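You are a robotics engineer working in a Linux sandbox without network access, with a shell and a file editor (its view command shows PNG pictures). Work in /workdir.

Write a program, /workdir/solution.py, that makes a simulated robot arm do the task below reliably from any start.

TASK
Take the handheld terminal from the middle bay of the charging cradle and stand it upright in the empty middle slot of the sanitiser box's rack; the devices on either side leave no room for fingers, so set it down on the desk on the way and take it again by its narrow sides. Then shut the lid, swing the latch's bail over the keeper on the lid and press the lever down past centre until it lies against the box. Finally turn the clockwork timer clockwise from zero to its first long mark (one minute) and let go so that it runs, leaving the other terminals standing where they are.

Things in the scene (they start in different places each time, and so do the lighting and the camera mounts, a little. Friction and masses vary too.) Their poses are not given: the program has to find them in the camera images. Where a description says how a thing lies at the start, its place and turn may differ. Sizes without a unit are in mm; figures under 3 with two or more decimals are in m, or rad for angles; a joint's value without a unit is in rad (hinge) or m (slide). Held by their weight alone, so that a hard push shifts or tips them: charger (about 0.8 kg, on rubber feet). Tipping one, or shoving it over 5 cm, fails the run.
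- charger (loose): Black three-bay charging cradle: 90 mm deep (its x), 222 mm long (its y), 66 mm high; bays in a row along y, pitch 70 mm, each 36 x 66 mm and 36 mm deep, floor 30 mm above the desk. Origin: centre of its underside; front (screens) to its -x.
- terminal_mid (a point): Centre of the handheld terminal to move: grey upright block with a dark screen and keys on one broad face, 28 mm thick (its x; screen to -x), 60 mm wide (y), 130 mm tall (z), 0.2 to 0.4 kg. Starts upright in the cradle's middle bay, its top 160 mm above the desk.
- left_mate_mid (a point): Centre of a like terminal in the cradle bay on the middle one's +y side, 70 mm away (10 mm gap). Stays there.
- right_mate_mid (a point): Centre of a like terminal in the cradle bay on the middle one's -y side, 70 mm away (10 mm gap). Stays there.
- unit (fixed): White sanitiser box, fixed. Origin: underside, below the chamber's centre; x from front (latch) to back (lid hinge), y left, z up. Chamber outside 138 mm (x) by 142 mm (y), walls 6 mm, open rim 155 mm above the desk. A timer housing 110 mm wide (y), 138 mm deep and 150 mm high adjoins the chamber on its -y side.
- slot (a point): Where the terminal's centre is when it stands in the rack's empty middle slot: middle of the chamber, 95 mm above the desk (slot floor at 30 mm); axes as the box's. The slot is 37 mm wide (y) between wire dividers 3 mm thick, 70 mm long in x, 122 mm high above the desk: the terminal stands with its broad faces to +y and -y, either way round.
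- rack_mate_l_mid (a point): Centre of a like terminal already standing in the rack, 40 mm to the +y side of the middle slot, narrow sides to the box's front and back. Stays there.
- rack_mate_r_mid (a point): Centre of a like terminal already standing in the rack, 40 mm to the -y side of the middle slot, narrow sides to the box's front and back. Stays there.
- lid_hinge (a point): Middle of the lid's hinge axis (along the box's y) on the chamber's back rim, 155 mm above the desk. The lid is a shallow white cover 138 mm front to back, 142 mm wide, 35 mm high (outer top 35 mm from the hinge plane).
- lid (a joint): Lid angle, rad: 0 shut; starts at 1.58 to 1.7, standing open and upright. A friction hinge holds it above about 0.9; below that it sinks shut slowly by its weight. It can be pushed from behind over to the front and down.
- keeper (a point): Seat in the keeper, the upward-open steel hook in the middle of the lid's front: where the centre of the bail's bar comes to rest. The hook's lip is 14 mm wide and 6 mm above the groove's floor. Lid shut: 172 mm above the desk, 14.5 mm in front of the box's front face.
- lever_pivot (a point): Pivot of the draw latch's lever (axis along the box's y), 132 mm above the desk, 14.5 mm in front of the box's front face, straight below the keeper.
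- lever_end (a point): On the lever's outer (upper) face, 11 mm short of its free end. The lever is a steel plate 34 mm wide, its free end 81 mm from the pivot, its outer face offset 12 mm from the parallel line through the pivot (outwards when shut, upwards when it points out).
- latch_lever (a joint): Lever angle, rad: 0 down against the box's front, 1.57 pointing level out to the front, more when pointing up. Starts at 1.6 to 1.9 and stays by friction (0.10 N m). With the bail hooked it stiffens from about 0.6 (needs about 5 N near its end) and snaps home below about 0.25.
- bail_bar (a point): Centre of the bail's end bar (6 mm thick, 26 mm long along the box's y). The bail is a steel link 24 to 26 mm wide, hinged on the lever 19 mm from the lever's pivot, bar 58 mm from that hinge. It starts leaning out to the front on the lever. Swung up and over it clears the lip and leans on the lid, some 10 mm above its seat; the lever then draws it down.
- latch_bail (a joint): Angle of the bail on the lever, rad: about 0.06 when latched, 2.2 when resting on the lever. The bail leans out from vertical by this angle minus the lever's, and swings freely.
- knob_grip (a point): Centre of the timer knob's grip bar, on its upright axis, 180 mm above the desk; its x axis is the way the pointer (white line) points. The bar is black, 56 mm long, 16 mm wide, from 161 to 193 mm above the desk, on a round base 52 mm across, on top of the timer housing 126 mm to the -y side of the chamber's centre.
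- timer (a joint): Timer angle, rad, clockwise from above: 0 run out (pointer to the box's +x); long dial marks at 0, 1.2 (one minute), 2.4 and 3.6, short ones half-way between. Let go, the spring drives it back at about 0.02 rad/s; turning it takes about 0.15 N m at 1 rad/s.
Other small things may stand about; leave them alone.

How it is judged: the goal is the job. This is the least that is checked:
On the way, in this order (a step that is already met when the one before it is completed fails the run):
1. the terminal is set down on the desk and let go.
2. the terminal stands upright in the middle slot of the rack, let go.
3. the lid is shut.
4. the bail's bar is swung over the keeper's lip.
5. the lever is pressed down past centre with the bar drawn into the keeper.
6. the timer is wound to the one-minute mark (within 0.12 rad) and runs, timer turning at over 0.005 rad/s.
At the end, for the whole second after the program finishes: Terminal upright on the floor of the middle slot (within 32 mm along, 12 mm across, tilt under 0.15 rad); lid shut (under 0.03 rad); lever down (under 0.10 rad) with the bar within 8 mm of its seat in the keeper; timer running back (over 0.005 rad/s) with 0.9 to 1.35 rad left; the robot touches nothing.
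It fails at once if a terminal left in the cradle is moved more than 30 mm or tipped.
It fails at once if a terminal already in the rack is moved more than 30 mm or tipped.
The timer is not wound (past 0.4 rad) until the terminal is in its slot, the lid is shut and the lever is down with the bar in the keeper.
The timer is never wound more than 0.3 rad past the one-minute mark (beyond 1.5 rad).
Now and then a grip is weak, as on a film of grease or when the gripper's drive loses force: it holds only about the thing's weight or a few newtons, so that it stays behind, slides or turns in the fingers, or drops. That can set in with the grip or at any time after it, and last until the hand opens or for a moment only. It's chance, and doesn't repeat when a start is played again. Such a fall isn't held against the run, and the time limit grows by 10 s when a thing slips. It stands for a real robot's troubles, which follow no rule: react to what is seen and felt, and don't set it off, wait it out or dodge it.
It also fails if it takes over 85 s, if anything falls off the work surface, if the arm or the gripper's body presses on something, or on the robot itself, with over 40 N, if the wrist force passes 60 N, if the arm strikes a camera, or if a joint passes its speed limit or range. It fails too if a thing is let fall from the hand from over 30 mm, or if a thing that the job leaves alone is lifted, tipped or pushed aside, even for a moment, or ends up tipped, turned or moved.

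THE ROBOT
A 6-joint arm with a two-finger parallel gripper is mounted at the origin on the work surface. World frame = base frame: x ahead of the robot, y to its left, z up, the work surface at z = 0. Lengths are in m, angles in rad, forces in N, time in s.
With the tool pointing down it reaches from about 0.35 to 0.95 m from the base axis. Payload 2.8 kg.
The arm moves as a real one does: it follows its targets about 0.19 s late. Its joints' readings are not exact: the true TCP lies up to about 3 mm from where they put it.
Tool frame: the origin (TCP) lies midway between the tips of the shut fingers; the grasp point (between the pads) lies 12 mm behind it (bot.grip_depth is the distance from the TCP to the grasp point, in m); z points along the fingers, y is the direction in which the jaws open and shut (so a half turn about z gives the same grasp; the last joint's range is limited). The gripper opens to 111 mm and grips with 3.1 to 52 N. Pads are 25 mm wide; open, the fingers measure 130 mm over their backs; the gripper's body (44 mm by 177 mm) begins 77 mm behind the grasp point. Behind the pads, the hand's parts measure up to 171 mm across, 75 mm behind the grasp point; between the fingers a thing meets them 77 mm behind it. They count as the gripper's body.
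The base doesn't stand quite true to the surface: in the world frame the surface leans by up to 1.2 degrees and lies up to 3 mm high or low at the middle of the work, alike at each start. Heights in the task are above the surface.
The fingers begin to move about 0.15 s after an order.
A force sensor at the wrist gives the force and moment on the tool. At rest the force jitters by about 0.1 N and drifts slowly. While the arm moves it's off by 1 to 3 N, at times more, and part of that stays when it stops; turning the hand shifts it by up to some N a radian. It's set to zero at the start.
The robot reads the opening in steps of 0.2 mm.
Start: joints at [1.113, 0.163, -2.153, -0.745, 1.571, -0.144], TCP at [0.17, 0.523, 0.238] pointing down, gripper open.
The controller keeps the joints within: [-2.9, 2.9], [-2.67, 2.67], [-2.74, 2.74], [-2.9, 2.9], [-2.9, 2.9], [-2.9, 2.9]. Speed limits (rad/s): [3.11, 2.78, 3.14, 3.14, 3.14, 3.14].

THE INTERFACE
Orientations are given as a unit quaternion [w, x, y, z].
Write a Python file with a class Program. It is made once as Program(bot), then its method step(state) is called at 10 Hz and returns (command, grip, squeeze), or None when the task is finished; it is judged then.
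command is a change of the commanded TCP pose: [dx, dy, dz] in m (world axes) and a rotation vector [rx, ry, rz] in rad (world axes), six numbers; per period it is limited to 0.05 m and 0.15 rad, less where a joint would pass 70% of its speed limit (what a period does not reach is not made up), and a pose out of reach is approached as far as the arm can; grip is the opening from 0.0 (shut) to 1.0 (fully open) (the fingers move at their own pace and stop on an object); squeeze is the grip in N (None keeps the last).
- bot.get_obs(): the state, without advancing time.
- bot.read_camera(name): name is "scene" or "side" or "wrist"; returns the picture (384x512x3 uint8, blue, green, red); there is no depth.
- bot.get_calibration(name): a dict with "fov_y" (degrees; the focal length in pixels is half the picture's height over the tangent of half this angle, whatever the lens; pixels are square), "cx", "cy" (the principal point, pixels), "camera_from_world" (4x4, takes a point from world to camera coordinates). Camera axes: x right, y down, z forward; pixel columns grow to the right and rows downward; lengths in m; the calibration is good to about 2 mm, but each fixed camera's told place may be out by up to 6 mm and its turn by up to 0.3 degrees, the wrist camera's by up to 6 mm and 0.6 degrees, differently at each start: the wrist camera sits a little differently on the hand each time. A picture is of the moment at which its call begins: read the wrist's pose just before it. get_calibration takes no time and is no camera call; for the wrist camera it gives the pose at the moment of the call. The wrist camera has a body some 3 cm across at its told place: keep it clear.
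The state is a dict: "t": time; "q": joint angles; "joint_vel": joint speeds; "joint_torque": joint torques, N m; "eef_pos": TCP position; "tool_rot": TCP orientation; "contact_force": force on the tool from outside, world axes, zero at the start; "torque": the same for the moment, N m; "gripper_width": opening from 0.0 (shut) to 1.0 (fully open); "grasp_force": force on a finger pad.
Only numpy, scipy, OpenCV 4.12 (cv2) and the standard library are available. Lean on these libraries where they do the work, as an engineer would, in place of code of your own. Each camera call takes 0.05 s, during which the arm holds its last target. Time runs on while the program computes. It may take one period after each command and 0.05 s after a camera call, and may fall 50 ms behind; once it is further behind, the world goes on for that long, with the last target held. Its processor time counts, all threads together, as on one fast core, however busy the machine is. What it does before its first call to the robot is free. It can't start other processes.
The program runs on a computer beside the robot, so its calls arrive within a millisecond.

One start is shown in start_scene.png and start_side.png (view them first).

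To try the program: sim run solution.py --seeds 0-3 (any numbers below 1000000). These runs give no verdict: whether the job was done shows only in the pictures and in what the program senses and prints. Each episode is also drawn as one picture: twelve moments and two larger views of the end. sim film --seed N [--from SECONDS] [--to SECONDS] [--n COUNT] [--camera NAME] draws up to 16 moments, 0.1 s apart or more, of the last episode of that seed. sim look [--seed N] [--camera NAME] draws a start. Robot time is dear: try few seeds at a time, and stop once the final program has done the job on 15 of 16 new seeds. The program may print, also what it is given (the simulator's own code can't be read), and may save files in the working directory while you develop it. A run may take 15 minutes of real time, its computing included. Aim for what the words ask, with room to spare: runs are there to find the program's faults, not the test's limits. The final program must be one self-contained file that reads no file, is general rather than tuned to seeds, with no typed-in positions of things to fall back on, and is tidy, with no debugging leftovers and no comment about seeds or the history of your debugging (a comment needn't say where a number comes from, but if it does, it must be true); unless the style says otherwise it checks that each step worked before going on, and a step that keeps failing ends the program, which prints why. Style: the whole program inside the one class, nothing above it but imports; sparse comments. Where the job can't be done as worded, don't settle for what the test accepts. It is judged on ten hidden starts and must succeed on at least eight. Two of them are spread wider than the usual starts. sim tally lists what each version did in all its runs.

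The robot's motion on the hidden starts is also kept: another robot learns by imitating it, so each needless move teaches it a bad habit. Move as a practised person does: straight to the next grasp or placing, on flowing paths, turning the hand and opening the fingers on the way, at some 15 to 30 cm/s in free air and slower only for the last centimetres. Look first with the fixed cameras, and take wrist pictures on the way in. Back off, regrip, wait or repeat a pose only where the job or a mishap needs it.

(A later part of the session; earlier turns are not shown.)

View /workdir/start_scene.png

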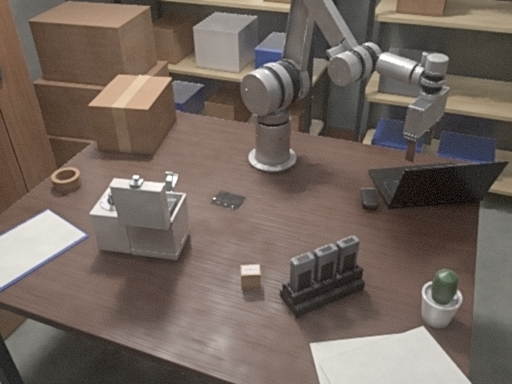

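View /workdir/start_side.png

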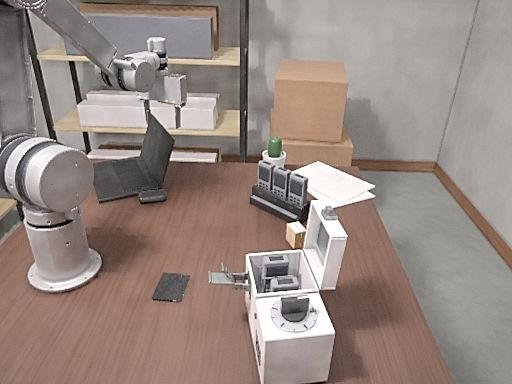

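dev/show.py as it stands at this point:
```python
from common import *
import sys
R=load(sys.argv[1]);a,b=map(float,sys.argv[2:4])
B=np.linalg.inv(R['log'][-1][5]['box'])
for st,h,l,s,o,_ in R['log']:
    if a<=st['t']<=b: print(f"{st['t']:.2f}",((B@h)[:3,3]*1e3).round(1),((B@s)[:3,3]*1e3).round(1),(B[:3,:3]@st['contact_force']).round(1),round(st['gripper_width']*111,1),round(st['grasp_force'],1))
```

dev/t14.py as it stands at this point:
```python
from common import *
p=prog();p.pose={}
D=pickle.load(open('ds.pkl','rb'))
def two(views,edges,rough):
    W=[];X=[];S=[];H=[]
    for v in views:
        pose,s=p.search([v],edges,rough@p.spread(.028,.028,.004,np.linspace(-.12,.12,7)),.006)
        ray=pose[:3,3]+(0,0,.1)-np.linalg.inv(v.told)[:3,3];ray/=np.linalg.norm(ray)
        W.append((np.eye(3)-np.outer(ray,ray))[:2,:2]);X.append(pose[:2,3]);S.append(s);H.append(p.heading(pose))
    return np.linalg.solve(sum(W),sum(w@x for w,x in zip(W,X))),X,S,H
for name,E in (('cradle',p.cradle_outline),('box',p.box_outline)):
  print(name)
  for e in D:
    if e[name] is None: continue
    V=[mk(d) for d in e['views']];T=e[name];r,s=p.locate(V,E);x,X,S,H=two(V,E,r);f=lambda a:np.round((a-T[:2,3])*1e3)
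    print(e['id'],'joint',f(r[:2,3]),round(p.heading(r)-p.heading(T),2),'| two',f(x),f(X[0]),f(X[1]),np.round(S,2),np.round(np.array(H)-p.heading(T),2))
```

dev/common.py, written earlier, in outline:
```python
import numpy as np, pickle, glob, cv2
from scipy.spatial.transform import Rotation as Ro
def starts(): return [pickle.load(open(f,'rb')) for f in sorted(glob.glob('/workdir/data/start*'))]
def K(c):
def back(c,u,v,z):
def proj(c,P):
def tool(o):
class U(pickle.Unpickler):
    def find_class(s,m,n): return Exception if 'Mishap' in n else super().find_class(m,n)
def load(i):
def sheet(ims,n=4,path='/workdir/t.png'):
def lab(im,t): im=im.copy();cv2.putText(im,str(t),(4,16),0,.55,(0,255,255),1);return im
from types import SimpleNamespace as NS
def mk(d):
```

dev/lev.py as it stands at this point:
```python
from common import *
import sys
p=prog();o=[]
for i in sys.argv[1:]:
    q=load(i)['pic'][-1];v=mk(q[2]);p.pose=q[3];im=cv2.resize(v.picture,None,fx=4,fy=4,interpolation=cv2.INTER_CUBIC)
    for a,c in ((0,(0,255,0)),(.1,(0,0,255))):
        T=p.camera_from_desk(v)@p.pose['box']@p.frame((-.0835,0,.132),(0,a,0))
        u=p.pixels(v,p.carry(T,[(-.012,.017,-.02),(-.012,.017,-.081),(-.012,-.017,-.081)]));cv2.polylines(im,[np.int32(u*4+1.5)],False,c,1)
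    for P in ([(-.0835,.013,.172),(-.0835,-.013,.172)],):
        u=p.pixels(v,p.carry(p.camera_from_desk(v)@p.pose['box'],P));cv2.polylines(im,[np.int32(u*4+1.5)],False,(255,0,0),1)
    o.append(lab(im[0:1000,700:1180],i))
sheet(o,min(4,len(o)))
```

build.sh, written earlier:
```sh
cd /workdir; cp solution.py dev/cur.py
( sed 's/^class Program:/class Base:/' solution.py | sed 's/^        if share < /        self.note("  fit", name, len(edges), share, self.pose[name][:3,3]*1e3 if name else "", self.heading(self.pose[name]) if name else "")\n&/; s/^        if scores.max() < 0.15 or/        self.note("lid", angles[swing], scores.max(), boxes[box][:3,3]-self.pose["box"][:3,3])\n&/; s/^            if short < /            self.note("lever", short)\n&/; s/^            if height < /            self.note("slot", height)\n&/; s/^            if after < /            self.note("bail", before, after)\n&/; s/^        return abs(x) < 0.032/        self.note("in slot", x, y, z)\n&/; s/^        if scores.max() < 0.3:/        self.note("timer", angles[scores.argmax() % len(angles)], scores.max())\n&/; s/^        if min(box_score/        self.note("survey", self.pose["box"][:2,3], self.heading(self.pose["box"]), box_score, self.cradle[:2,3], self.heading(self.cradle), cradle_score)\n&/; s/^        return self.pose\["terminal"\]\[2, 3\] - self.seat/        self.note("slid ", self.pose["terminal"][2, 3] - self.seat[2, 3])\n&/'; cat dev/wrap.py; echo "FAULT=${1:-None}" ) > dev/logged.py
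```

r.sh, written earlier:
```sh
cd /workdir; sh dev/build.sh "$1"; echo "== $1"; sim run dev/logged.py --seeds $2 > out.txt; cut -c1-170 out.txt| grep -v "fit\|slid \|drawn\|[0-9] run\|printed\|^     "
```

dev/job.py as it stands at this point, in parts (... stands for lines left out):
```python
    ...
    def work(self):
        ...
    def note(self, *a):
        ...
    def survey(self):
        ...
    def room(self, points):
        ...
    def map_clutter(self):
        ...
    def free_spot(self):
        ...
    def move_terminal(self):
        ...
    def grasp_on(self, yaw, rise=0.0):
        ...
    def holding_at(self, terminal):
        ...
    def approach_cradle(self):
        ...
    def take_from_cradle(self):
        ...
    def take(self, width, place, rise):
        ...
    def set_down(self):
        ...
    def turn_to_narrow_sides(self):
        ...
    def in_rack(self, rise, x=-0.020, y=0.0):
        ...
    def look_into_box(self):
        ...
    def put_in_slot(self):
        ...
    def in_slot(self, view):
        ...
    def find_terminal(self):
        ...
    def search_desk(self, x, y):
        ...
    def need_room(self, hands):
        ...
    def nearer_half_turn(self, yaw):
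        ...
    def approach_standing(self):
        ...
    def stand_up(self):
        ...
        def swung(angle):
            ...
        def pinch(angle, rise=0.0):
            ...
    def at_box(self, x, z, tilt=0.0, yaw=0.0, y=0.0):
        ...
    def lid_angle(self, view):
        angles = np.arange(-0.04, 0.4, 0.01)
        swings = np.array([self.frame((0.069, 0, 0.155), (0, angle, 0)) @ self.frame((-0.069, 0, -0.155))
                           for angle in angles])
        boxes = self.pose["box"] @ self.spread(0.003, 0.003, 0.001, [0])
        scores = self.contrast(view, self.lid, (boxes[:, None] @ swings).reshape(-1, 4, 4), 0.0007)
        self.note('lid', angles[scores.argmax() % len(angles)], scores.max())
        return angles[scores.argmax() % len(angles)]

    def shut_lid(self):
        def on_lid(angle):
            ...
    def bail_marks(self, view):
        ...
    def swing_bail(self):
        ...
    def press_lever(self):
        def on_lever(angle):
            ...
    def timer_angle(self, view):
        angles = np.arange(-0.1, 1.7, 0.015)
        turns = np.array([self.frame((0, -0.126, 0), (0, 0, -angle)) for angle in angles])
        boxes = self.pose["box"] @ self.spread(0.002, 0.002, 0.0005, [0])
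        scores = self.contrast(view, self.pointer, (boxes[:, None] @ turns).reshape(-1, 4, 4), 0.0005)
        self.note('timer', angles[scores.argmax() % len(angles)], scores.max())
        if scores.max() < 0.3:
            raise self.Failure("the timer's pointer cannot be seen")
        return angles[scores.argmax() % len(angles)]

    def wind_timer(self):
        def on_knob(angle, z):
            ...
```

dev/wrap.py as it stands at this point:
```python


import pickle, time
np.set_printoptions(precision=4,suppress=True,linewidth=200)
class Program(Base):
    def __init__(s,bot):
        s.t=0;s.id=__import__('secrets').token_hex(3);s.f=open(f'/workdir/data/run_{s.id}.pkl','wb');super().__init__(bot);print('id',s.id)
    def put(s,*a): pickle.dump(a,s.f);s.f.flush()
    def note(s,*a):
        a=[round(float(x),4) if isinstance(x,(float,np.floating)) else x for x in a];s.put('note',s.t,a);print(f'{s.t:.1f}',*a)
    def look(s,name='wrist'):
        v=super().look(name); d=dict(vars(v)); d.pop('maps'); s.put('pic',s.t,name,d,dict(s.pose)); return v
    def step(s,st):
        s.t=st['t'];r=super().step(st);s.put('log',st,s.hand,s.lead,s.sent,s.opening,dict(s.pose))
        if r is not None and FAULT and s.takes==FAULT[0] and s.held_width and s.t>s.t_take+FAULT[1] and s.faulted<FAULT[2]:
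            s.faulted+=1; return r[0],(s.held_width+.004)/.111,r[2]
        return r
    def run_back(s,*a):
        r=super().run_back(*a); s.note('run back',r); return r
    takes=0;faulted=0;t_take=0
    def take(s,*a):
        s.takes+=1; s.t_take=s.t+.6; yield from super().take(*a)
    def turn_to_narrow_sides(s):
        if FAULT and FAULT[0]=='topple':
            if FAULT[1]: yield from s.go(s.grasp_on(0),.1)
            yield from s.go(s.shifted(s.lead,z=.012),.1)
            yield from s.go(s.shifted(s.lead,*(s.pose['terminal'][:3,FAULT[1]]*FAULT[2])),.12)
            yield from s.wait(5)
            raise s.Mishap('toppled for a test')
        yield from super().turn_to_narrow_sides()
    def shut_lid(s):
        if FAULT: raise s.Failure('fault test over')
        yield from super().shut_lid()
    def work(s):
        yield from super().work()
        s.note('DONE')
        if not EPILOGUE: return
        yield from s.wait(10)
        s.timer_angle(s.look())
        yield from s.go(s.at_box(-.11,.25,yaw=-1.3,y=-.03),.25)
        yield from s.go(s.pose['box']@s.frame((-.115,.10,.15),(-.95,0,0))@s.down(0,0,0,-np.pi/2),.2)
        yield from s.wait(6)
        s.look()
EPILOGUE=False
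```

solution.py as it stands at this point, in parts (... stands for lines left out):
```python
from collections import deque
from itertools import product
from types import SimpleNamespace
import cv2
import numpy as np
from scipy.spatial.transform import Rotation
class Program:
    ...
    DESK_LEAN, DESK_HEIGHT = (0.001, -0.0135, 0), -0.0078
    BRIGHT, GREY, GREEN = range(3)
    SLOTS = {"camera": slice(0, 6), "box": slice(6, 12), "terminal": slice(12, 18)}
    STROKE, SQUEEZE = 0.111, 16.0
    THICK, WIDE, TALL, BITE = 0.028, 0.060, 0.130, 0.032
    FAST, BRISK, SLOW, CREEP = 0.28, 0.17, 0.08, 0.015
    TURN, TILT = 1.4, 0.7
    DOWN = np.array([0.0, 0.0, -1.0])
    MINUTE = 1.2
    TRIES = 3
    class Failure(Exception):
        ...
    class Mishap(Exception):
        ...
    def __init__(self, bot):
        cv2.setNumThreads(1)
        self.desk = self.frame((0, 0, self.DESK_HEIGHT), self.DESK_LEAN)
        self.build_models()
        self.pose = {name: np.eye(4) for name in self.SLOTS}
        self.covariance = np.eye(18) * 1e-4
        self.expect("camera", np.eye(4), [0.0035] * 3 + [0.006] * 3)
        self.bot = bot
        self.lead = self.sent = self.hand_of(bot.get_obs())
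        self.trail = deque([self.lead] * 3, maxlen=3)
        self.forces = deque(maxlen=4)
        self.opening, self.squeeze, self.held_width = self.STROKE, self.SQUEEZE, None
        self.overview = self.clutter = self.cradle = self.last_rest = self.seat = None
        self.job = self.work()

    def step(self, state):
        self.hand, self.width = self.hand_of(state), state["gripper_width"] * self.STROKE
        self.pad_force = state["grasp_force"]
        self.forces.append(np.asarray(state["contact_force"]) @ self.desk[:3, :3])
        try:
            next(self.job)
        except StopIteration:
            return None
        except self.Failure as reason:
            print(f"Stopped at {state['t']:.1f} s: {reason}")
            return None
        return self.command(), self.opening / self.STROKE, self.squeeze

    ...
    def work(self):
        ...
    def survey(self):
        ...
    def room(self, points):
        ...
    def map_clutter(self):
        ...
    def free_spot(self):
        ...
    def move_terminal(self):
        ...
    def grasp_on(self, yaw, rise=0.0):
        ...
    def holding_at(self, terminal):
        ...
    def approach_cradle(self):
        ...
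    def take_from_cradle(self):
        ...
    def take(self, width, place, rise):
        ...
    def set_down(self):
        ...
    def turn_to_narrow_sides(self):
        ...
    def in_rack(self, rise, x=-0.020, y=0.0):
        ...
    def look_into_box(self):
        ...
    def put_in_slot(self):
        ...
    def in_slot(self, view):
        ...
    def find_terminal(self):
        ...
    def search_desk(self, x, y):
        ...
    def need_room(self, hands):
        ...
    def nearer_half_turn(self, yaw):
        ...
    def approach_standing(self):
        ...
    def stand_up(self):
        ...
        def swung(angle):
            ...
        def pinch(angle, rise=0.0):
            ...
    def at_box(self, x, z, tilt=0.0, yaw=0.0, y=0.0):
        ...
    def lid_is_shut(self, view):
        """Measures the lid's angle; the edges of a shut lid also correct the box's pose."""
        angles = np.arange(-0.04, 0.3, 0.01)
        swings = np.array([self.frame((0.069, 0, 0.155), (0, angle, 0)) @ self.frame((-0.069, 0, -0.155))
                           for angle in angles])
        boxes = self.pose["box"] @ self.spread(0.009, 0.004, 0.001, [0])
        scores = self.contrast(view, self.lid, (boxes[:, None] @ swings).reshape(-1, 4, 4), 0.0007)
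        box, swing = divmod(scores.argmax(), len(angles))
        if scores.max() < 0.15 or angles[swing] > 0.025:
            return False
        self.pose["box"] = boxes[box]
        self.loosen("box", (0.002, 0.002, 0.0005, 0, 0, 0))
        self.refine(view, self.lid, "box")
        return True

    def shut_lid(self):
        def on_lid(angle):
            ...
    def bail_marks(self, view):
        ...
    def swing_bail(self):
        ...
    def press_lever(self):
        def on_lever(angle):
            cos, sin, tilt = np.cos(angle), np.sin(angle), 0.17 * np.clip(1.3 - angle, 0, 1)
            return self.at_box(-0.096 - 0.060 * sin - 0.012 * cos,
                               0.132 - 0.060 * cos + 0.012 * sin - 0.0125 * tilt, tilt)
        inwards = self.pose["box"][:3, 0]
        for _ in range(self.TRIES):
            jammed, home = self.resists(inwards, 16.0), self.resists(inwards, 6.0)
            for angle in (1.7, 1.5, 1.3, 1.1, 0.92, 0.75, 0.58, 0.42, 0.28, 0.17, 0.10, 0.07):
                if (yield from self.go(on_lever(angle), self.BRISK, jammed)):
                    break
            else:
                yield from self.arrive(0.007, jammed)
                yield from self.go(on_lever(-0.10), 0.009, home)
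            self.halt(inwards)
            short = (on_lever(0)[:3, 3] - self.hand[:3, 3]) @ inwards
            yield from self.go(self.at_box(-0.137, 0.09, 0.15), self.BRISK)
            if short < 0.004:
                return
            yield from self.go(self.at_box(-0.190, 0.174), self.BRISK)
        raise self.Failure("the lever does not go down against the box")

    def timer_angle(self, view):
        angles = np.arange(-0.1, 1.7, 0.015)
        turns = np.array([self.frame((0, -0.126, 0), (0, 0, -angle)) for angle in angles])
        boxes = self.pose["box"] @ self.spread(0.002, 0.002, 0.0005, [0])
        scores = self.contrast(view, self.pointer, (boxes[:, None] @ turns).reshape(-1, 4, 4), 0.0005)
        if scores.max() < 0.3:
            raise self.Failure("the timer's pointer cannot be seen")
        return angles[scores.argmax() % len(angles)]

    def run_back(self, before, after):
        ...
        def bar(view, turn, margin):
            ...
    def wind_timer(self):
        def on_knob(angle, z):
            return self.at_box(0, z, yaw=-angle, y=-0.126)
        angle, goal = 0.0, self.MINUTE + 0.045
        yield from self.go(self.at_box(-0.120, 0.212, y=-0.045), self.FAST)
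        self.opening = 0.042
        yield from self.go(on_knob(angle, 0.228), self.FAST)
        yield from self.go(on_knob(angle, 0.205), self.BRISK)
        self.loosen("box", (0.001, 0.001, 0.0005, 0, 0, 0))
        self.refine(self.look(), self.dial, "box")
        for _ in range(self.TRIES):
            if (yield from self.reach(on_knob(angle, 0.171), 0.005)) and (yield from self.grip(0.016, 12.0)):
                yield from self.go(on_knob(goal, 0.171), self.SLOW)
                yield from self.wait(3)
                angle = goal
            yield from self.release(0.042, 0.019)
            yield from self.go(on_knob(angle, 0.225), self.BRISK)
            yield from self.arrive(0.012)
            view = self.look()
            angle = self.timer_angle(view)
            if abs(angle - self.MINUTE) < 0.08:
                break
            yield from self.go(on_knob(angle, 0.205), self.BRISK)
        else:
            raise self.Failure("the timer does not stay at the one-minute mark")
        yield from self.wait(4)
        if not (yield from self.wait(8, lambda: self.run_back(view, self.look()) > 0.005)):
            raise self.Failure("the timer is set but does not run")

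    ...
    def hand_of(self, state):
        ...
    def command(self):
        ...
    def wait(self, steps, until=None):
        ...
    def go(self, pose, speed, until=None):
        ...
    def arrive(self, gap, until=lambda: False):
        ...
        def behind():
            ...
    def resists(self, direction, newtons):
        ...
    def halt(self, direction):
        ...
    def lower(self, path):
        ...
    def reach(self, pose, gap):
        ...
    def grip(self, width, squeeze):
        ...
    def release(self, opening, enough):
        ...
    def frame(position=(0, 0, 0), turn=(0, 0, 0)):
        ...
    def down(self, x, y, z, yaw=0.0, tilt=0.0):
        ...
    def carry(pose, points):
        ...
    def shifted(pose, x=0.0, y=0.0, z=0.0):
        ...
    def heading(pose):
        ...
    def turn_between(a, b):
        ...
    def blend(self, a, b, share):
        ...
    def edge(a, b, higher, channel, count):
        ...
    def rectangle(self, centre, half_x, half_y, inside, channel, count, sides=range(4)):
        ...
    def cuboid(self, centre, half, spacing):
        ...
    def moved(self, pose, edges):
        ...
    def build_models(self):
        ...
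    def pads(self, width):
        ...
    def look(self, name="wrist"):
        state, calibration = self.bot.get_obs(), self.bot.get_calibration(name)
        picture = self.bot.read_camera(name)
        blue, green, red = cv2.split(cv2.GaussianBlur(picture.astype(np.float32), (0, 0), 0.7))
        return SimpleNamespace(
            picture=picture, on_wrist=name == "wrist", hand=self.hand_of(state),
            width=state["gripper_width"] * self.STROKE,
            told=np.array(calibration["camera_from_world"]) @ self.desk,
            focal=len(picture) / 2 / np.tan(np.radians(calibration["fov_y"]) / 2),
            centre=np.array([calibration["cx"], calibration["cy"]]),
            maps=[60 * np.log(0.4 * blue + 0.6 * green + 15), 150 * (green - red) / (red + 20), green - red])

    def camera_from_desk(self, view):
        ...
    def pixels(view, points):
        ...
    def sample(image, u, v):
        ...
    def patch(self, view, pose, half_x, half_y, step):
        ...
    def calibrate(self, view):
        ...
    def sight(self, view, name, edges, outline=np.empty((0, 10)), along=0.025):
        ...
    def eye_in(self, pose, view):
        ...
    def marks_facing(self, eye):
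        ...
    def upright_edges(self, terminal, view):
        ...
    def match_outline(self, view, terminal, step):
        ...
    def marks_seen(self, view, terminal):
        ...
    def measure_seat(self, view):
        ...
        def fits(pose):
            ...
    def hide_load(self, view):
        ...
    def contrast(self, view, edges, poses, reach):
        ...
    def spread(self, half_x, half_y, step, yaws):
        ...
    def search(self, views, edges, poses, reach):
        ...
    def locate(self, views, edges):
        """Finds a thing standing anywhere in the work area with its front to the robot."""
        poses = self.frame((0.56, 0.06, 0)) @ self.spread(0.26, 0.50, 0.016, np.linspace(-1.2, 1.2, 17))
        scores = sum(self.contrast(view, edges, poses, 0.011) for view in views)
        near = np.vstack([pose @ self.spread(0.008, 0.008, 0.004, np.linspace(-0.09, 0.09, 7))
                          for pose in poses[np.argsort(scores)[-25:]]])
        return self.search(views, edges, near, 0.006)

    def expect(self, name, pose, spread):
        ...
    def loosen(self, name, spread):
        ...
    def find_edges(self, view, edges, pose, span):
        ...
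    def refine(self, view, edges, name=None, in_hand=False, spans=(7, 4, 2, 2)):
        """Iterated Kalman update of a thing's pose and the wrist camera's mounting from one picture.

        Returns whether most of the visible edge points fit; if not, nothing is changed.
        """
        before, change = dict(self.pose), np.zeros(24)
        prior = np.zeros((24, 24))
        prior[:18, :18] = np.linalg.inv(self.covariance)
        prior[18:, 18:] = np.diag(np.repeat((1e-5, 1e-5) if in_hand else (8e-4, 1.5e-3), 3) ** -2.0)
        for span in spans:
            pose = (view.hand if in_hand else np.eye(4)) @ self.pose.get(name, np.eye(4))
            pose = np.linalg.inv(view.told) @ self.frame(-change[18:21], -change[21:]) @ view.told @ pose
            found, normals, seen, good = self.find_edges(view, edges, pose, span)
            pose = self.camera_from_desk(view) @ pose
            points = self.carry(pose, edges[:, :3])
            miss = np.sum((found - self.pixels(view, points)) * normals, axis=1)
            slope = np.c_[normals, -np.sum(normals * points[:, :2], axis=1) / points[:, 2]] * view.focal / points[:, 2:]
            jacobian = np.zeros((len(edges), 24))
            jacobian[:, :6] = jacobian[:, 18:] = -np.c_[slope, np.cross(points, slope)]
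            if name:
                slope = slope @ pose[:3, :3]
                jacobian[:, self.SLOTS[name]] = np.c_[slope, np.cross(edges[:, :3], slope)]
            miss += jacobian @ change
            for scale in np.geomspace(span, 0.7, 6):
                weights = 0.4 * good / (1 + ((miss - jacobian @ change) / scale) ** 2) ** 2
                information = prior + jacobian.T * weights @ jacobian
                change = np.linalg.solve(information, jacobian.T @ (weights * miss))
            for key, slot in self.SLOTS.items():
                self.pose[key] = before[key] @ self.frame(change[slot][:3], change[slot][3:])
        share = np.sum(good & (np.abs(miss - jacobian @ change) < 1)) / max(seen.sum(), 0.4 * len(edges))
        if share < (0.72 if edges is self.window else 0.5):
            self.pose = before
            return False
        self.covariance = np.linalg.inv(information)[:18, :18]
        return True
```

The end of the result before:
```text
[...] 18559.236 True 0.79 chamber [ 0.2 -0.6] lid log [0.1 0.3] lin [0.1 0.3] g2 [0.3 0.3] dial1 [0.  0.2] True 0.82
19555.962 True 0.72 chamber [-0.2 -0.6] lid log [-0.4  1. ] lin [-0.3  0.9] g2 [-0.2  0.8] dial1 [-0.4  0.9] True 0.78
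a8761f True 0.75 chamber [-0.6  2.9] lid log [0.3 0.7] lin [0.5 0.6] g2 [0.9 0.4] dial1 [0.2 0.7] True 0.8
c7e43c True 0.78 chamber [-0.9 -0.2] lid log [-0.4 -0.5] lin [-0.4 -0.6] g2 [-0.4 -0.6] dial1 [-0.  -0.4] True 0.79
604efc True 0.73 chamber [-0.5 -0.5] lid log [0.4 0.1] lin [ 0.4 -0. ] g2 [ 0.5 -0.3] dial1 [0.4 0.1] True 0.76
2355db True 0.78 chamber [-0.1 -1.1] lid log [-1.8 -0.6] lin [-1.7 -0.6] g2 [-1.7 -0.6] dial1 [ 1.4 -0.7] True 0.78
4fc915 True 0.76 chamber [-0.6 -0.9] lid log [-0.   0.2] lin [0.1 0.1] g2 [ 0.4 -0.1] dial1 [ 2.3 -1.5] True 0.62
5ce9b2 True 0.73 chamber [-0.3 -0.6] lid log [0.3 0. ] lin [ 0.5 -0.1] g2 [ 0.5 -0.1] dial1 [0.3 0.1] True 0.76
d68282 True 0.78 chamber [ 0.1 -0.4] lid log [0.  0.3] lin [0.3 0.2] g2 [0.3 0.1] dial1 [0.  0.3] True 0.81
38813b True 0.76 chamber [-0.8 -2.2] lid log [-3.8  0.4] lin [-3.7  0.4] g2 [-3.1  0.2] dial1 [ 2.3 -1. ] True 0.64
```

```bash
cd /workdir && python3 - <<'E'
s=open('solution.py').read()
def rep(a,b):
    global s
    assert s.count(a)==1,a
    s=s.replace(a,b)
rep('''        self.lead = self.sent = self.hand_of(bot.get_obs())
''','''        self.hand = self.lead = self.sent = self.hand_of(bot.get_obs())
''')
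rep('''        self.hand, self.width = self.hand_of(state), state["gripper_width"] * self.STROKE
        self.pad_force = state["grasp_force"]
''','''        self.last_hand, self.hand = self.hand, self.hand_of(state)
        self.width, self.pad_force = state["gripper_width"] * self.STROKE, state["grasp_force"]
''')
rep('''        return SimpleNamespace(
            picture=picture, on_wrist=name == "wrist", hand=self.hand_of(state),
            width=state["gripper_width"] * self.STROKE,
            told=np.array(calibration["camera_from_world"]) @ self.desk,
''','''        told = np.array(calibration["camera_from_world"]) @ self.desk
        earlier = told @ self.last_hand @ np.linalg.inv(told @ self.hand)
        return SimpleNamespace(
            picture=picture, on_wrist=name == "wrist", hand=self.hand_of(state), told=told,
            width=state["gripper_width"] * self.STROKE,
            smear=0.1 * np.r_[earlier[:3, 3], self.turn_between(np.eye(4), earlier)],
''')
rep('''        prior[18:, 18:] = np.diag(np.repeat((1e-5, 1e-5) if in_hand else (8e-4, 1.5e-3), 3) ** -2.0)
''','''        # This picture's own pose error: the arm's readings, and the way it moved during the exposure.
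        shake = np.diag(np.repeat((8e-4, 1.5e-3), 3) ** 2) + np.outer(view.smear, view.smear)
        prior[18:, 18:] = 1e10 * np.eye(6) if in_hand else np.linalg.inv(shake)
''')
rep('''        box, swing = divmod(scores.argmax(), len(angles))
        if scores.max() < 0.15 or angles[swing] > 0.025:
            return False
        self.pose["box"] = boxes[box]
        self.loosen("box", (0.002, 0.002, 0.0005, 0, 0, 0))
        self.refine(view, self.lid, "box")
''','''        if scores.max() < 0.15 or angles[scores.argmax() % len(angles)] > 0.025:
            return False
        self.loosen("box", (0.001, 0.001, 0.0005, 0, 0, 0))
        self.refine(view, self.lid, "box", spans=(16, 8, 4, 2))
''')
rep('''    def timer_angle(self, view):
        angles''','''    def sight_dial(self, view):
        found, score = self.search([view], self.dial, self.pose["box"] @ self.spread(0.008, 0.008, 0.001, [0]), 0.001)
        if score > 0.35:
            self.pose["box"] = found
            self.loosen("box", (0.002, 0.002, 0.0005, 0, 0, 0))
            self.refine(view, self.dial, "box", spans=(4, 2, 2))

    def timer_angle(self, view):
        self.sight_dial(view)
        angles''')
rep('''        self.loosen("box", (0.001, 0.001, 0.0005, 0, 0, 0))
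        self.refine(self.look(), self.dial, "box")
''','''        yield from self.go(on_knob(angle, 0.182), self.SLOW)
        self.sight_dial(self.look())
''')
open('solution.py','w').write(s)
b=open('dev/build.sh').read()
b=b.replace('angles[swing], scores.max(), boxes[box][:3,3]-self.pose["box"][:3,3]','angles[scores.argmax() % len(angles)], scores.max()')
open('dev/build.sh','w').write(b)
E
awk 'length>120' solution.py; sh dev/r.sh None 19,21,22; awk '/fit/ {if ($5<0.75||$3=="box") print}' out.txt
```

```text
== None
seed 19: ran (29.53 s, 0.28 s of it while the program computed)
  peaks (forces smoothed over 0.04 s; joint_speed as a share of its limit): {'wrist_N': 26.48, 'joint_speed': 0.62}
    id d3f619
    0.0 survey [ 0.5806 -0.0966] -0.18 0.3225 [0.5724 0.3143] 0.48 0.3265
    13.8 slot -0.001
    14.7 in slot -0.0139 -0.0011 0.1609
    17.9 lid -0.02 0.3301
    20.1 bail 19.762 1.2292
    22.9 lever -0.0011
    27.6 timer 1.22 0.8324
    28.2 DONE
seed 21: ran (29.69 s, 0.34 s of it while the program computed)
  peaks (forces smoothed over 0.04 s; joint_speed as a share of its limit): {'wrist_N': 24.21, 'joint_speed': 0.58}
    id 1281e3
    0.0 survey [ 0.592 -0.132] -0.18 0.3836 [0.5187 0.3411] 0.15 0.3817
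    14.0 slot -0.0017
    14.9 in slot -0.0125 -0.0015 0.158
    18.2 lid -0.02 0.4205
    20.4 bail 17.6814 0.555
    22.9 lever 0.0
    27.8 timer 1.22 0.8145
    28.3 DONE
seed 22: ran (30.04 s, 0.29 s of it while the program computed)
  peaks (forces smoothed over 0.04 s; joint_speed as a share of its limit): {'wrist_N': 24.35, 'joint_speed': 0.53}
    id 05ef75
    0.0 survey [ 0.576 -0.168] 0.06 0.2999 [0.5478 0.4199] 0.84 0.3158
    14.4 slot -0.002
    15.3 in slot -0.0144 -0.0005 0.1577
    18.5 lid -0.02 0.4546
    20.7 bail 15.1754 1.4543
    23.3 lever -0.0002
    28.1 timer 1.19 0.8235
    28.7 DONE
    2.3   fit terminal 72 0.5417 [574.3638 309.5531  29.3059] 0.5298
    11.1   fit box 128 0.6316 [ 577.9886 -104.6749   -0.1058] -0.1888
    11.6   fit box 128 0.8971 [ 578.3525 -102.1363   -0.6168] -0.1826
    17.9   fit box 96 0.7736 [ 577.5483 -100.8676   -1.2331] -0.1834
    24.5   fit box 78 0.9231 [ 580.1934 -100.9849   -1.2648] -0.1837
    27.6   fit box 78 0.9359 [ 579.3665 -100.7617   -1.0626] -0.1839
    11.3   fit box 128 0.8398 [ 591.6485 -132.7983    0.1201] -0.1744
    11.8   fit box 128 0.8382 [ 591.5902 -132.7722    0.1462] -0.1717
    18.2   fit box 96 0.92 [ 591.4869 -132.4638   -0.3728] -0.1711
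    24.5   fit box 78 0.7436 [ 592.3087 -132.4506   -0.233 ] -0.1705
    27.8   fit box 78 0.9744 [ 591.8488 -132.5776   -0.2459] -0.1702
    11.6   fit box 128 0.9298 [ 577.4587 -173.8259   -0.1662] 0.0562
    12.1   fit box 128 0.9559 [ 577.1106 -173.7306   -0.4112] 0.0569
    18.5   fit box 96 1.0 [ 576.7886 -172.854    -1.0173] 0.0572
    24.9   fit box 78 0.8974 [ 576.9972 -172.6729   -1.0907] 0.0577
    28.1   fit box 78 0.9231 [ 576.9623 -172.9737   -1.1406] 0.0581
```

```bash
cd /workdir && python3 - <<'E'
w=open('dev/wrap.py').read()
w=w.replace("        if FAULT: raise","        if FAULT and FAULT[0]!='knob': raise")
w=w.replace("    takes=0;","    def grip(s,w,f):\n        if FAULT and FAULT[0]=='knob' and w==.016 and not s.faulted: s.faulted=1;f=3.1\n        return (yield from super().grip(w,f))\n    takes=0;")
open('dev/wrap.py','w').write(w)
E
sh dev/r.sh "('knob',)" 23;  id=$(grep -o 'id [0-9a-f]\{6\}' out.txt | cut -d' ' -f2); cd dev; python3 show.py $id 25 33 | awk 'NR%2'
```

```text
== ('knob',)
seed 23: ran (32.17 s, 0.27 s of it while the program computed)
  peaks (forces smoothed over 0.04 s; joint_speed as a share of its limit): {'wrist_N': 18.47, 'joint_speed': 0.58}
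    id 395834
    0.0 survey [ 0.5845 -0.1292] -0.15 0.3397 [0.604 0.32 ] -0.03 0.2874
    13.8 slot -0.0002
    14.7 in slot -0.0122 -0.0014 0.1587
    17.9 lid -0.02 0.3713
    20.1 bail 32.0529 0.8696
    22.7 lever -0.0001
    27.3 timer 1.115 0.8176
    30.3 timer 1.22 0.8193
    30.8 DONE
25.02 [   0.1 -125.9  172. ] [  -0.1 -125.7  170.9] [-0.2 -0.4  0.5] 39.4 0.0
25.22 [   0.1 -125.9  172.1] [  -0.1 -125.7  170.9] [-0.3 -0.1  0.1] 16.6 0.0
25.42 [   0.1 -125.7  172. ] [  -0.1 -125.7  170.9] [-0.7  4.5  2.8] 15.9 3.1
25.62 [   0.1 -125.8  172. ] [  -0.1 -125.7  170.9] [-2.9  3.8  1.2] 16.1 3.1
25.82 [   0.  -125.8  172. ] [  -0.1 -125.7  170.9] [-4.2  4.  -1.1] 17.7 3.4
26.02 [  -0.  -125.7  171.9] [  -0.1 -125.7  170.9] [-1.2  3.7 -1.8] 19.5 3.7
26.22 [   0.  -125.8  172. ] [  -0.1 -125.7  170.9] [-1.3  4.1  0.3] 21.0 4.1
26.42 [   0.  -125.8  172. ] [  -0.1 -125.7  170.9] [-0.8  3.  -0.5] 21.4 3.9
26.62 [   0.  -126.1  172.1] [  -0.1 -125.7  175.4] [ 8.5 -2.7 -3.1] 19.0 14.1
26.82 [  -0.2 -126.2  172. ] [  -0.1 -125.7  197.9] [-0.3 -0.5  0.6] 31.6 0.0
27.02 [  -3.4 -124.8  182.3] [  -0.1 -125.7  220.4] [-0.7  0.7 -1.1] 41.8 0.0
27.22 [  -1.2 -125.5  210.7] [  -0.1 -125.7  224.9] [-1.1 -0.6  0.3] 42.0 0.0
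27.47 [  -0.4 -125.7  223.9] [  -0.  -125.8  215. ] [-0.5 -0.3  0.3] 42.0 0.0
27.67 [   0.6 -126.1  223.7] [   0.  -125.9  198.2] [-1.   0.5  0.8] 42.0 0.0
27.87 [   2.7 -127.1  211.2] [   0.  -125.9  184.6] [ 0.8  0.4 -0.4] 42.0 0.0
28.07 [   0.8 -126.5  192.1] [   0.  -125.9  173.2] [ 0.3 -1.1 -0.9] 42.0 0.0
28.27 [   0.1 -126.3  178. ] [   0.  -125.9  171. ] [-0.2 -0.5 -0.1] 42.0 0.0
28.47 [  -0.2 -126.3  172.1] [   0.  -125.9  171. ] [-0.6 -0.8 -0. ] 42.0 0.0
28.67 [   0.1 -126.4  172.2] [   0.  -125.9  171. ] [-0.6 -0.2  0.1] 28.7 0.0
28.87 [   0.2 -126.1  172.2] [   0.  -125.9  171. ] [-0.4 -3.6 -1.8] 15.9 12.0
29.07 [   0.2 -126.1  172.2] [   0.  -125.9  171. ] [-2.9 -2.9  3.6] 15.9 12.0
29.27 [   0.3 -126.2  172.1] [   0.  -125.9  171. ] [-7.6 -2.1 12.1] 15.9 12.0
29.47 [   0.2 -126.   171.9] [   0.  -125.9  171. ] [-0.8 -0.6  1. ] 18.6 0.0
29.67 [   0.2 -125.3  171.4] [   0.  -125.9  184.5] [-0.8 -0.2 -0. ] 39.6 0.0
29.87 [  -3.2 -123.9  171.8] [   0.  -125.9  211.5] [-1.9 -1.5 -1.9] 42.0 0.0
30.07 [  -1.5 -124.4  198.2] [   0.  -125.9  225. ] [ 0.3 -0.1 -0.6] 42.0 0.0
30.27 [  -0.5 -124.6  219.4] [   0.  -125.9  225. ] [-0.1  0.8  0.6] 42.0 0.0
30.52 [  -0.2 -124.7  223.9] [   0.  -125.9  225. ] [-0.8  0.  -0.2] 42.0 0.0
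30.72 [  -0.  -124.8  224.2] [   0.  -125.9  225. ] [-0.8 -0.4 -0.2] 42.0 0.0
```

```bash
cd /workdir && sed -i 's/np.linspace(-1.2, 1.2, 17)/np.linspace(-1.5, 1.5, 21)/' solution.py && sh dev/build.sh && cd dev && python3 t14.py | cut -c1-42 | column -c 150; cat > t21.py <<'E'
from common import *
for i in 'd3f619 1281e3 05ef75 395834 d68282 5ce9b2 c7e43c 4fc915 a8761f 19555.948'.split():
    R=load(i);q=np.array([l[0]['q'] for l in R['log']]);print(i,R['note'][0][1][4:6],np.round(q.min(0),2),np.round(q.max(0),2))
E
python3 t21.py; python3 -m pyflakes ../solution.py 2>&1 | head
```

```text
d3f619 [array([0.5724, 0.3143]), 0.48] [-0.52 -0.04 -2.67 -1.98  1.57 -1.73] [ 1.11  0.76 -1.55 -0.39  1.61  1.5 ]
1281e3 [array([0.5187, 0.3411]), 0.15] [-0.55  0.   -2.61 -1.9   1.57 -1.27] [ 1.11  0.74 -1.48 -0.37  1.62  1.44]
05ef75 [array([0.5478, 0.4199]), 0.84] [-0.61  0.03 -2.58 -1.82  1.57 -1.92] [ 1.11  0.71 -1.52 -0.38  1.68  1.11]
395834 [array([0.604, 0.32 ]), -0.03] [-0.55 -0.01 -2.62 -1.92  1.57 -1.19] [ 1.11  0.74 -1.5  -0.38  1.62  1.41]
d68282 [array([0.5328, 0.2987]), 0.9] [-0.57 -0.01 -2.63 -1.9   1.57 -2.12] [ 1.11  0.73 -1.54 -0.39  1.66  1.17]
5ce9b2 [array([0.5967, 0.1724]), 0.81] [-0.58  0.01 -2.61 -1.88  1.57 -2.25] [ 1.11  0.89 -1.35 -0.38  1.65  1.43]
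c7e43c [array([0.4293, 0.3189]), 0.72] [-0.6   0.04 -2.55 -1.81  0.63 -1.82] [ 1.11  0.72 -1.45 -0.36  1.66  1.81]
4fc915 [array([0.46 , 0.232]), 0.06] [-0.53 -0.03 -2.63 -1.93  0.72 -1.34] [ 1.11  0.74 -1.51 -0.38  1.61  2.2 ]
a8761f [array([0.4404, 0.1856]), 0.3] [-0.52 -0.11 -2.68 -1.99  0.71 -1.67] [ 1.11  0.76 -1.57 -0.4   1.62  2.17]
19555.948 [array([0.4404, 0.1856]), 0.3] [ 0.79 -0.03 -2.31 -0.74  1.57 -0.71] [ 1.11  0.16 -2.15 -0.72  1.57 -0.14]
bash: column: command not found
```

```bash
cd /workdir/dev && python3 t14.py | cut -c1-36; cat > t22.py <<'E'
from common import *
R=load('a8761f')
for l in R['log']:
    s=l[0]
    if s['q'][2]<-2.55 and s['t']<29: print(round(s['t'],1),round(s['q'][2],3),'r',round(np.hypot(*l[1][:2,3]),3),np.round((np.linalg.inv(l[-1]['box'])@l[1])[:3,3]*1e3))
E
python3 t22.py
```

```text
cradle
17736.383 joint [-10.   7.] -0.0 | t
18365.647 joint [8. 6.] -0.0 | two [
18418.985 joint [-4.  2.] 0.02 | two
19340.841 joint [1. 2.] 0.03 | two [
19314.252 joint [-3. -4.] 0.02 | two
18418.945 joint [-0.  8.] 0.01 | two
18559.236 joint [-3. -2.] 0.02 | two
18582.358 joint [-7.  8.] -0.03 | tw
18629.694 joint [ 6. -3.] 0.1 | two 
19013.197 joint [-3.  6.] -0.03 | tw
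19187.266 joint [ 2. 10.] -0.01 | tw
19329.875 joint [-9. -2.] 0.0 | two 
19555.962 joint [-6.  5.] 0.02 | two
3bff37 joint [14.  6.] -0.02 | two [
box
17736.383 joint [2. 5.] -0.01 | two 
18365.647 joint [-1.  7.] 0.0 | two 
18418.985 joint [-1.  0.] 0.0 | two 
19340.841 joint [-1. -1.] 0.03 | two
19314.252 joint [-2.  4.] 0.02 | two
18418.945 joint [5. 7.] 0.02 | two [
18559.236 joint [ 1. -2.] 0.02 | two
19013.197 joint [1. 6.] -0.02 | two 
19329.875 joint [7. 5.] -0.01 | two 
19555.962 joint [-3.  0.] 0.01 | two
20.2 -2.567 r 0.42 [-162.    3.  203.]
20.3 -2.594 r 0.417 [-165.    3.  188.]
20.4 -2.601 r 0.418 [-164.    3.  181.]
20.5 -2.601 r 0.42 [-162.    2.  175.]
20.6 -2.591 r 0.424 [-158.    1.  169.]
20.7 -2.564 r 0.436 [-146.   -1.  170.]
21.8 -2.573 r 0.427 [-155.    2.  183.]
21.9 -2.582 r 0.427 [-155.    1.  181.]
22.0 -2.59 r 0.428 [-154.    1.  174.]
22.1 -2.6 r 0.429 [-154.    0.  163.]
22.2 -2.612 r 0.428 [-154.    0.  151.]
22.3 -2.629 r 0.428 [-154.    0.  140.]
22.4 -2.647 r 0.43 [-153.    0.  129.]
22.5 -2.664 r 0.432 [-150.   -0.  117.]
22.6 -2.675 r 0.436 [-146.   -0.  106.]
22.7 -2.678 r 0.441 [-141.   -0.   96.]
22.8 -2.678 r 0.445 [-138.    0.   87.]
22.9 -2.673 r 0.448 [-134.    1.   79.]
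23.0 -2.66 r 0.454 [-129.    0.   74.]
23.1 -2.645 r 0.46 [-122.   -1.   72.]
23.2 -2.633 r 0.466 [-117.   -2.   73.]
23.3 -2.626 r 0.469 [-113.   -2.   73.]
23.4 -2.623 r 0.47 [-112.   -1.   73.]
23.5 -2.62 r 0.471 [-111.   -1.   73.]
23.6 -2.618 r 0.472 [-110.   -0.   73.]
23.7 -2.615 r 0.473 [-109.    0.   73.]
23.8 -2.613 r 0.473 [-109.    0.   72.]
23.9 -2.612 r 0.473 [-109.    0.   72.]
24.0 -2.612 r 0.473 [-109.    0.   71.]
24.1 -2.628 r 0.466 [-116.    2.   73.]
24.2 -2.649 r 0.457 [-125.    3.   80.]
24.3 -2.655 r 0.453 [-130.    0.   94.]
24.4 -2.645 r 0.449 [-133.   -5.  113.]
24.5 -2.605 r 0.454 [-129.  -14.  138.]
24.6 -2.552 r 0.46 [-124.  -23.  164.]
```

```bash
cd /workdir && python3 - <<'E'
s=open('solution.py').read()
def rep(a,b):
    global s
    assert s.count(a)==1,a
    s=s.replace(a,b)
rep("0.17 * np.clip(1.3 - angle, 0, 1)","0.17 * np.clip((0.85 - angle) / 0.65, 0, 1)")
rep("self.at_box(-0.137, 0.09, 0.15)","self.at_box(-0.132, 0.09, 0.10)")
open('solution.py','w').write(s)
E
sed -i 's/^EPILOGUE=False/EPILOGUE=True/' dev/wrap.py; sh dev/r.sh None 24; id=$(grep -o 'id [0-9a-f]\{6\}' out.txt | cut -d' ' -f2); cd dev; sed -i "s/a8761f/$id/" t22.py; python3 t22.py | sort -k2 -n | head -3; python3 show.py $id 20.5 24 ; python3 lev.py $id
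```

View /workdir/t.png

```text
== None
seed 24: ran (33.26 s, 0.31 s of it while the program computed)
  peaks (forces smoothed over 0.04 s; joint_speed as a share of its limit): {'wrist_N': 24.59, 'joint_speed': 0.5}
    id d0f2a9
    0.0 survey [ 0.576 -0.152] 0.0 0.3316 [0.6042 0.2508] 0.27 0.3397
    13.9 slot -0.0009
    14.8 in slot -0.0125 -0.0015 0.1587
    18.1 lid -0.01 0.4021
    20.3 bail 11.2258 0.839
    22.8 lever -0.0
    27.7 timer 1.205 0.8031
    28.2 DONE
    29.3 timer 1.175 0.7986
21.5 -2.591 r 0.472 [-129.   -1.   82.]
21.6 -2.591 r 0.475 [-126.    0.   75.]
21.4 -2.59 r 0.466 [-136.   -2.   90.]
20.51 [-155.3    0.6  181.3] [-155.5    0.6  151.5] [-0.6  0.   0.8] 0.4 0.0
20.61 [-154.5    0.1  173.7] [-156.2    0.6  139.7] [-0.9 -0.5  0. ] 0.4 0.0
20.71 [-154.4   -0.1  163. ] [-156.6    0.6  127.7] [1.  0.6 1.2] 0.4 0.0
20.81 [-154.7   -0.   151.4] [-154.7    0.6  116.1] [-1.6 -0.6  1.8] 0.4 0.7
20.91 [-154.9    0.1  139.5] [-150.9    0.6  105.6] [-1.6 -0.8 -0.9] 0.4 0.5
21.01 [-154.4   -0.3  127.8] [-145.6    0.6   96.3] [-0.9  1.4  1.7] 0.4 0.9
21.11 [-152.4   -1.6  116.9] [-139.     0.6   88.1] [-1.6  1.1  2. ] 0.4 0.6
21.21 [-148.4   -2.3  107.1] [-131.8    0.6   81.4] [-2.9  0.1  0.3] 0.4 0.8
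21.31 [-142.8   -2.3   98. ] [-124.9    0.6   76.5] [-2.1  0.9 -1.1] 0.4 0.9
21.41 [-136.1   -1.8   89.9] [-119.     0.6   73.4] [-2.1 -2.   1.7] 0.4 1.1
21.51 [-129.8   -0.7   82.3] [-115.     0.6   71.7] [-0.4 -0.8  3. ] 0.4 0.9
21.61 [-126.4    0.9   75.4] [-113.1    0.6   71.1] [-0.7 -0.2  1.4] 0.4 0.6
21.71 [-124.2    1.7   71. ] [-112.5    0.6   70.9] [-1.5  0.2  0.2] 0.4 0.5
21.81 [-119.7    0.4   70.5] [-112.5    0.6   70.9] [-0.5  1.4 -0.4] 0.4 0.4
21.91 [-115.9   -1.2   71.9] [-112.2    0.6   70.9] [-1.3 -0.  -0.7] 0.4 0.4
22.01 [-113.9   -1.2   72.7] [-111.7    0.6   70.8] [-1.1 -0.1 -0.2] 0.4 0.4
22.11 [-112.8   -0.5   72.6] [-110.8    0.6   70.6] [-0.6 -0.7 -0. ] 0.4 0.3
22.21 [-112.     0.1   72.3] [-110.     0.6   70.5] [-0.8 -0.1  0.3] 0.4 0.4
22.31 [-111.     0.3   72.2] [-109.1    0.6   70.3] [-1.  -0.5 -0.7] 0.4 0.5
22.41 [-109.9    0.5   72.3] [-108.3    0.6   70.1] [-1.4  0.4 -1.5] 0.4 0.7
22.51 [-108.7    0.4   72.5] [-107.4    0.6   70. ] [-1.9  0.7 -1.8] 0.4 0.8
22.61 [-108.4    0.5   72.2] [-112.4    0.6   73.2] [-15.2   0.2  11. ] 0.4 7.4
22.71 [-108.3    0.5   71.8] [-120.4    0.6   80. ] [-16.   -1.4  15.7] 0.4 8.2
22.81 [-110.4    1.9   69.1] [-127.6   -2.4   94.8] [-0.3  0.4 -1.1] 0.4 0.0
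22.91 [-113.1    2.    71.8] [-129.9   -8.4  114.5] [ 0.3 -1.2 -0.3] 0.4 0.0
23.01 [-118.7    2.3   80.5] [-127.5  -17.4  138.9] [-1.2  1.8  1.1] 0.4 0.0
23.11 [-124.4    0.7   95.3] [-125.1  -26.4  163.3] [ 0.4  1.3 -0.5] 0.4 0.0
23.21 [-125.8   -5.4  115.9] [-122.7  -35.4  187.7] [-0.1  1.7  0.7] 0.4 0.0
23.31 [-123.   -14.5  140.7] [-114.5  -45.9  204.8] [ 0.8 -0.7 -1.9] 0.4 0.0
23.41 [-119.8  -23.7  165.8] [-100.3  -57.9  214.7] [-1.  -1.6 -0.4] 0.4 0.0
23.51 [-114.   -33.6  189.1] [-80.3 -71.4 217.4] [-2.   1.2 -0.8] 3.1 0.0
23.61 [-104.   -44.4  206. ] [-60.3 -84.9 220. ] [-0.6  0.1  0.3] 13.7 0.0
23.71 [-88.9 -56.4 217.2] [-40.3 -98.4 222.7] [1.1 1.1 0.6] 25.9 0.0
23.81 [-70.8 -69.1 222.5] [ -20.3 -111.9  225.4] [-0.3  0.8 -0.2] 37.8 0.0
23.91 [-51.9 -81.9 224.2] [  -7.  -120.9  223.3] [1.6 1.4 1.4] 41.6 0.0
```

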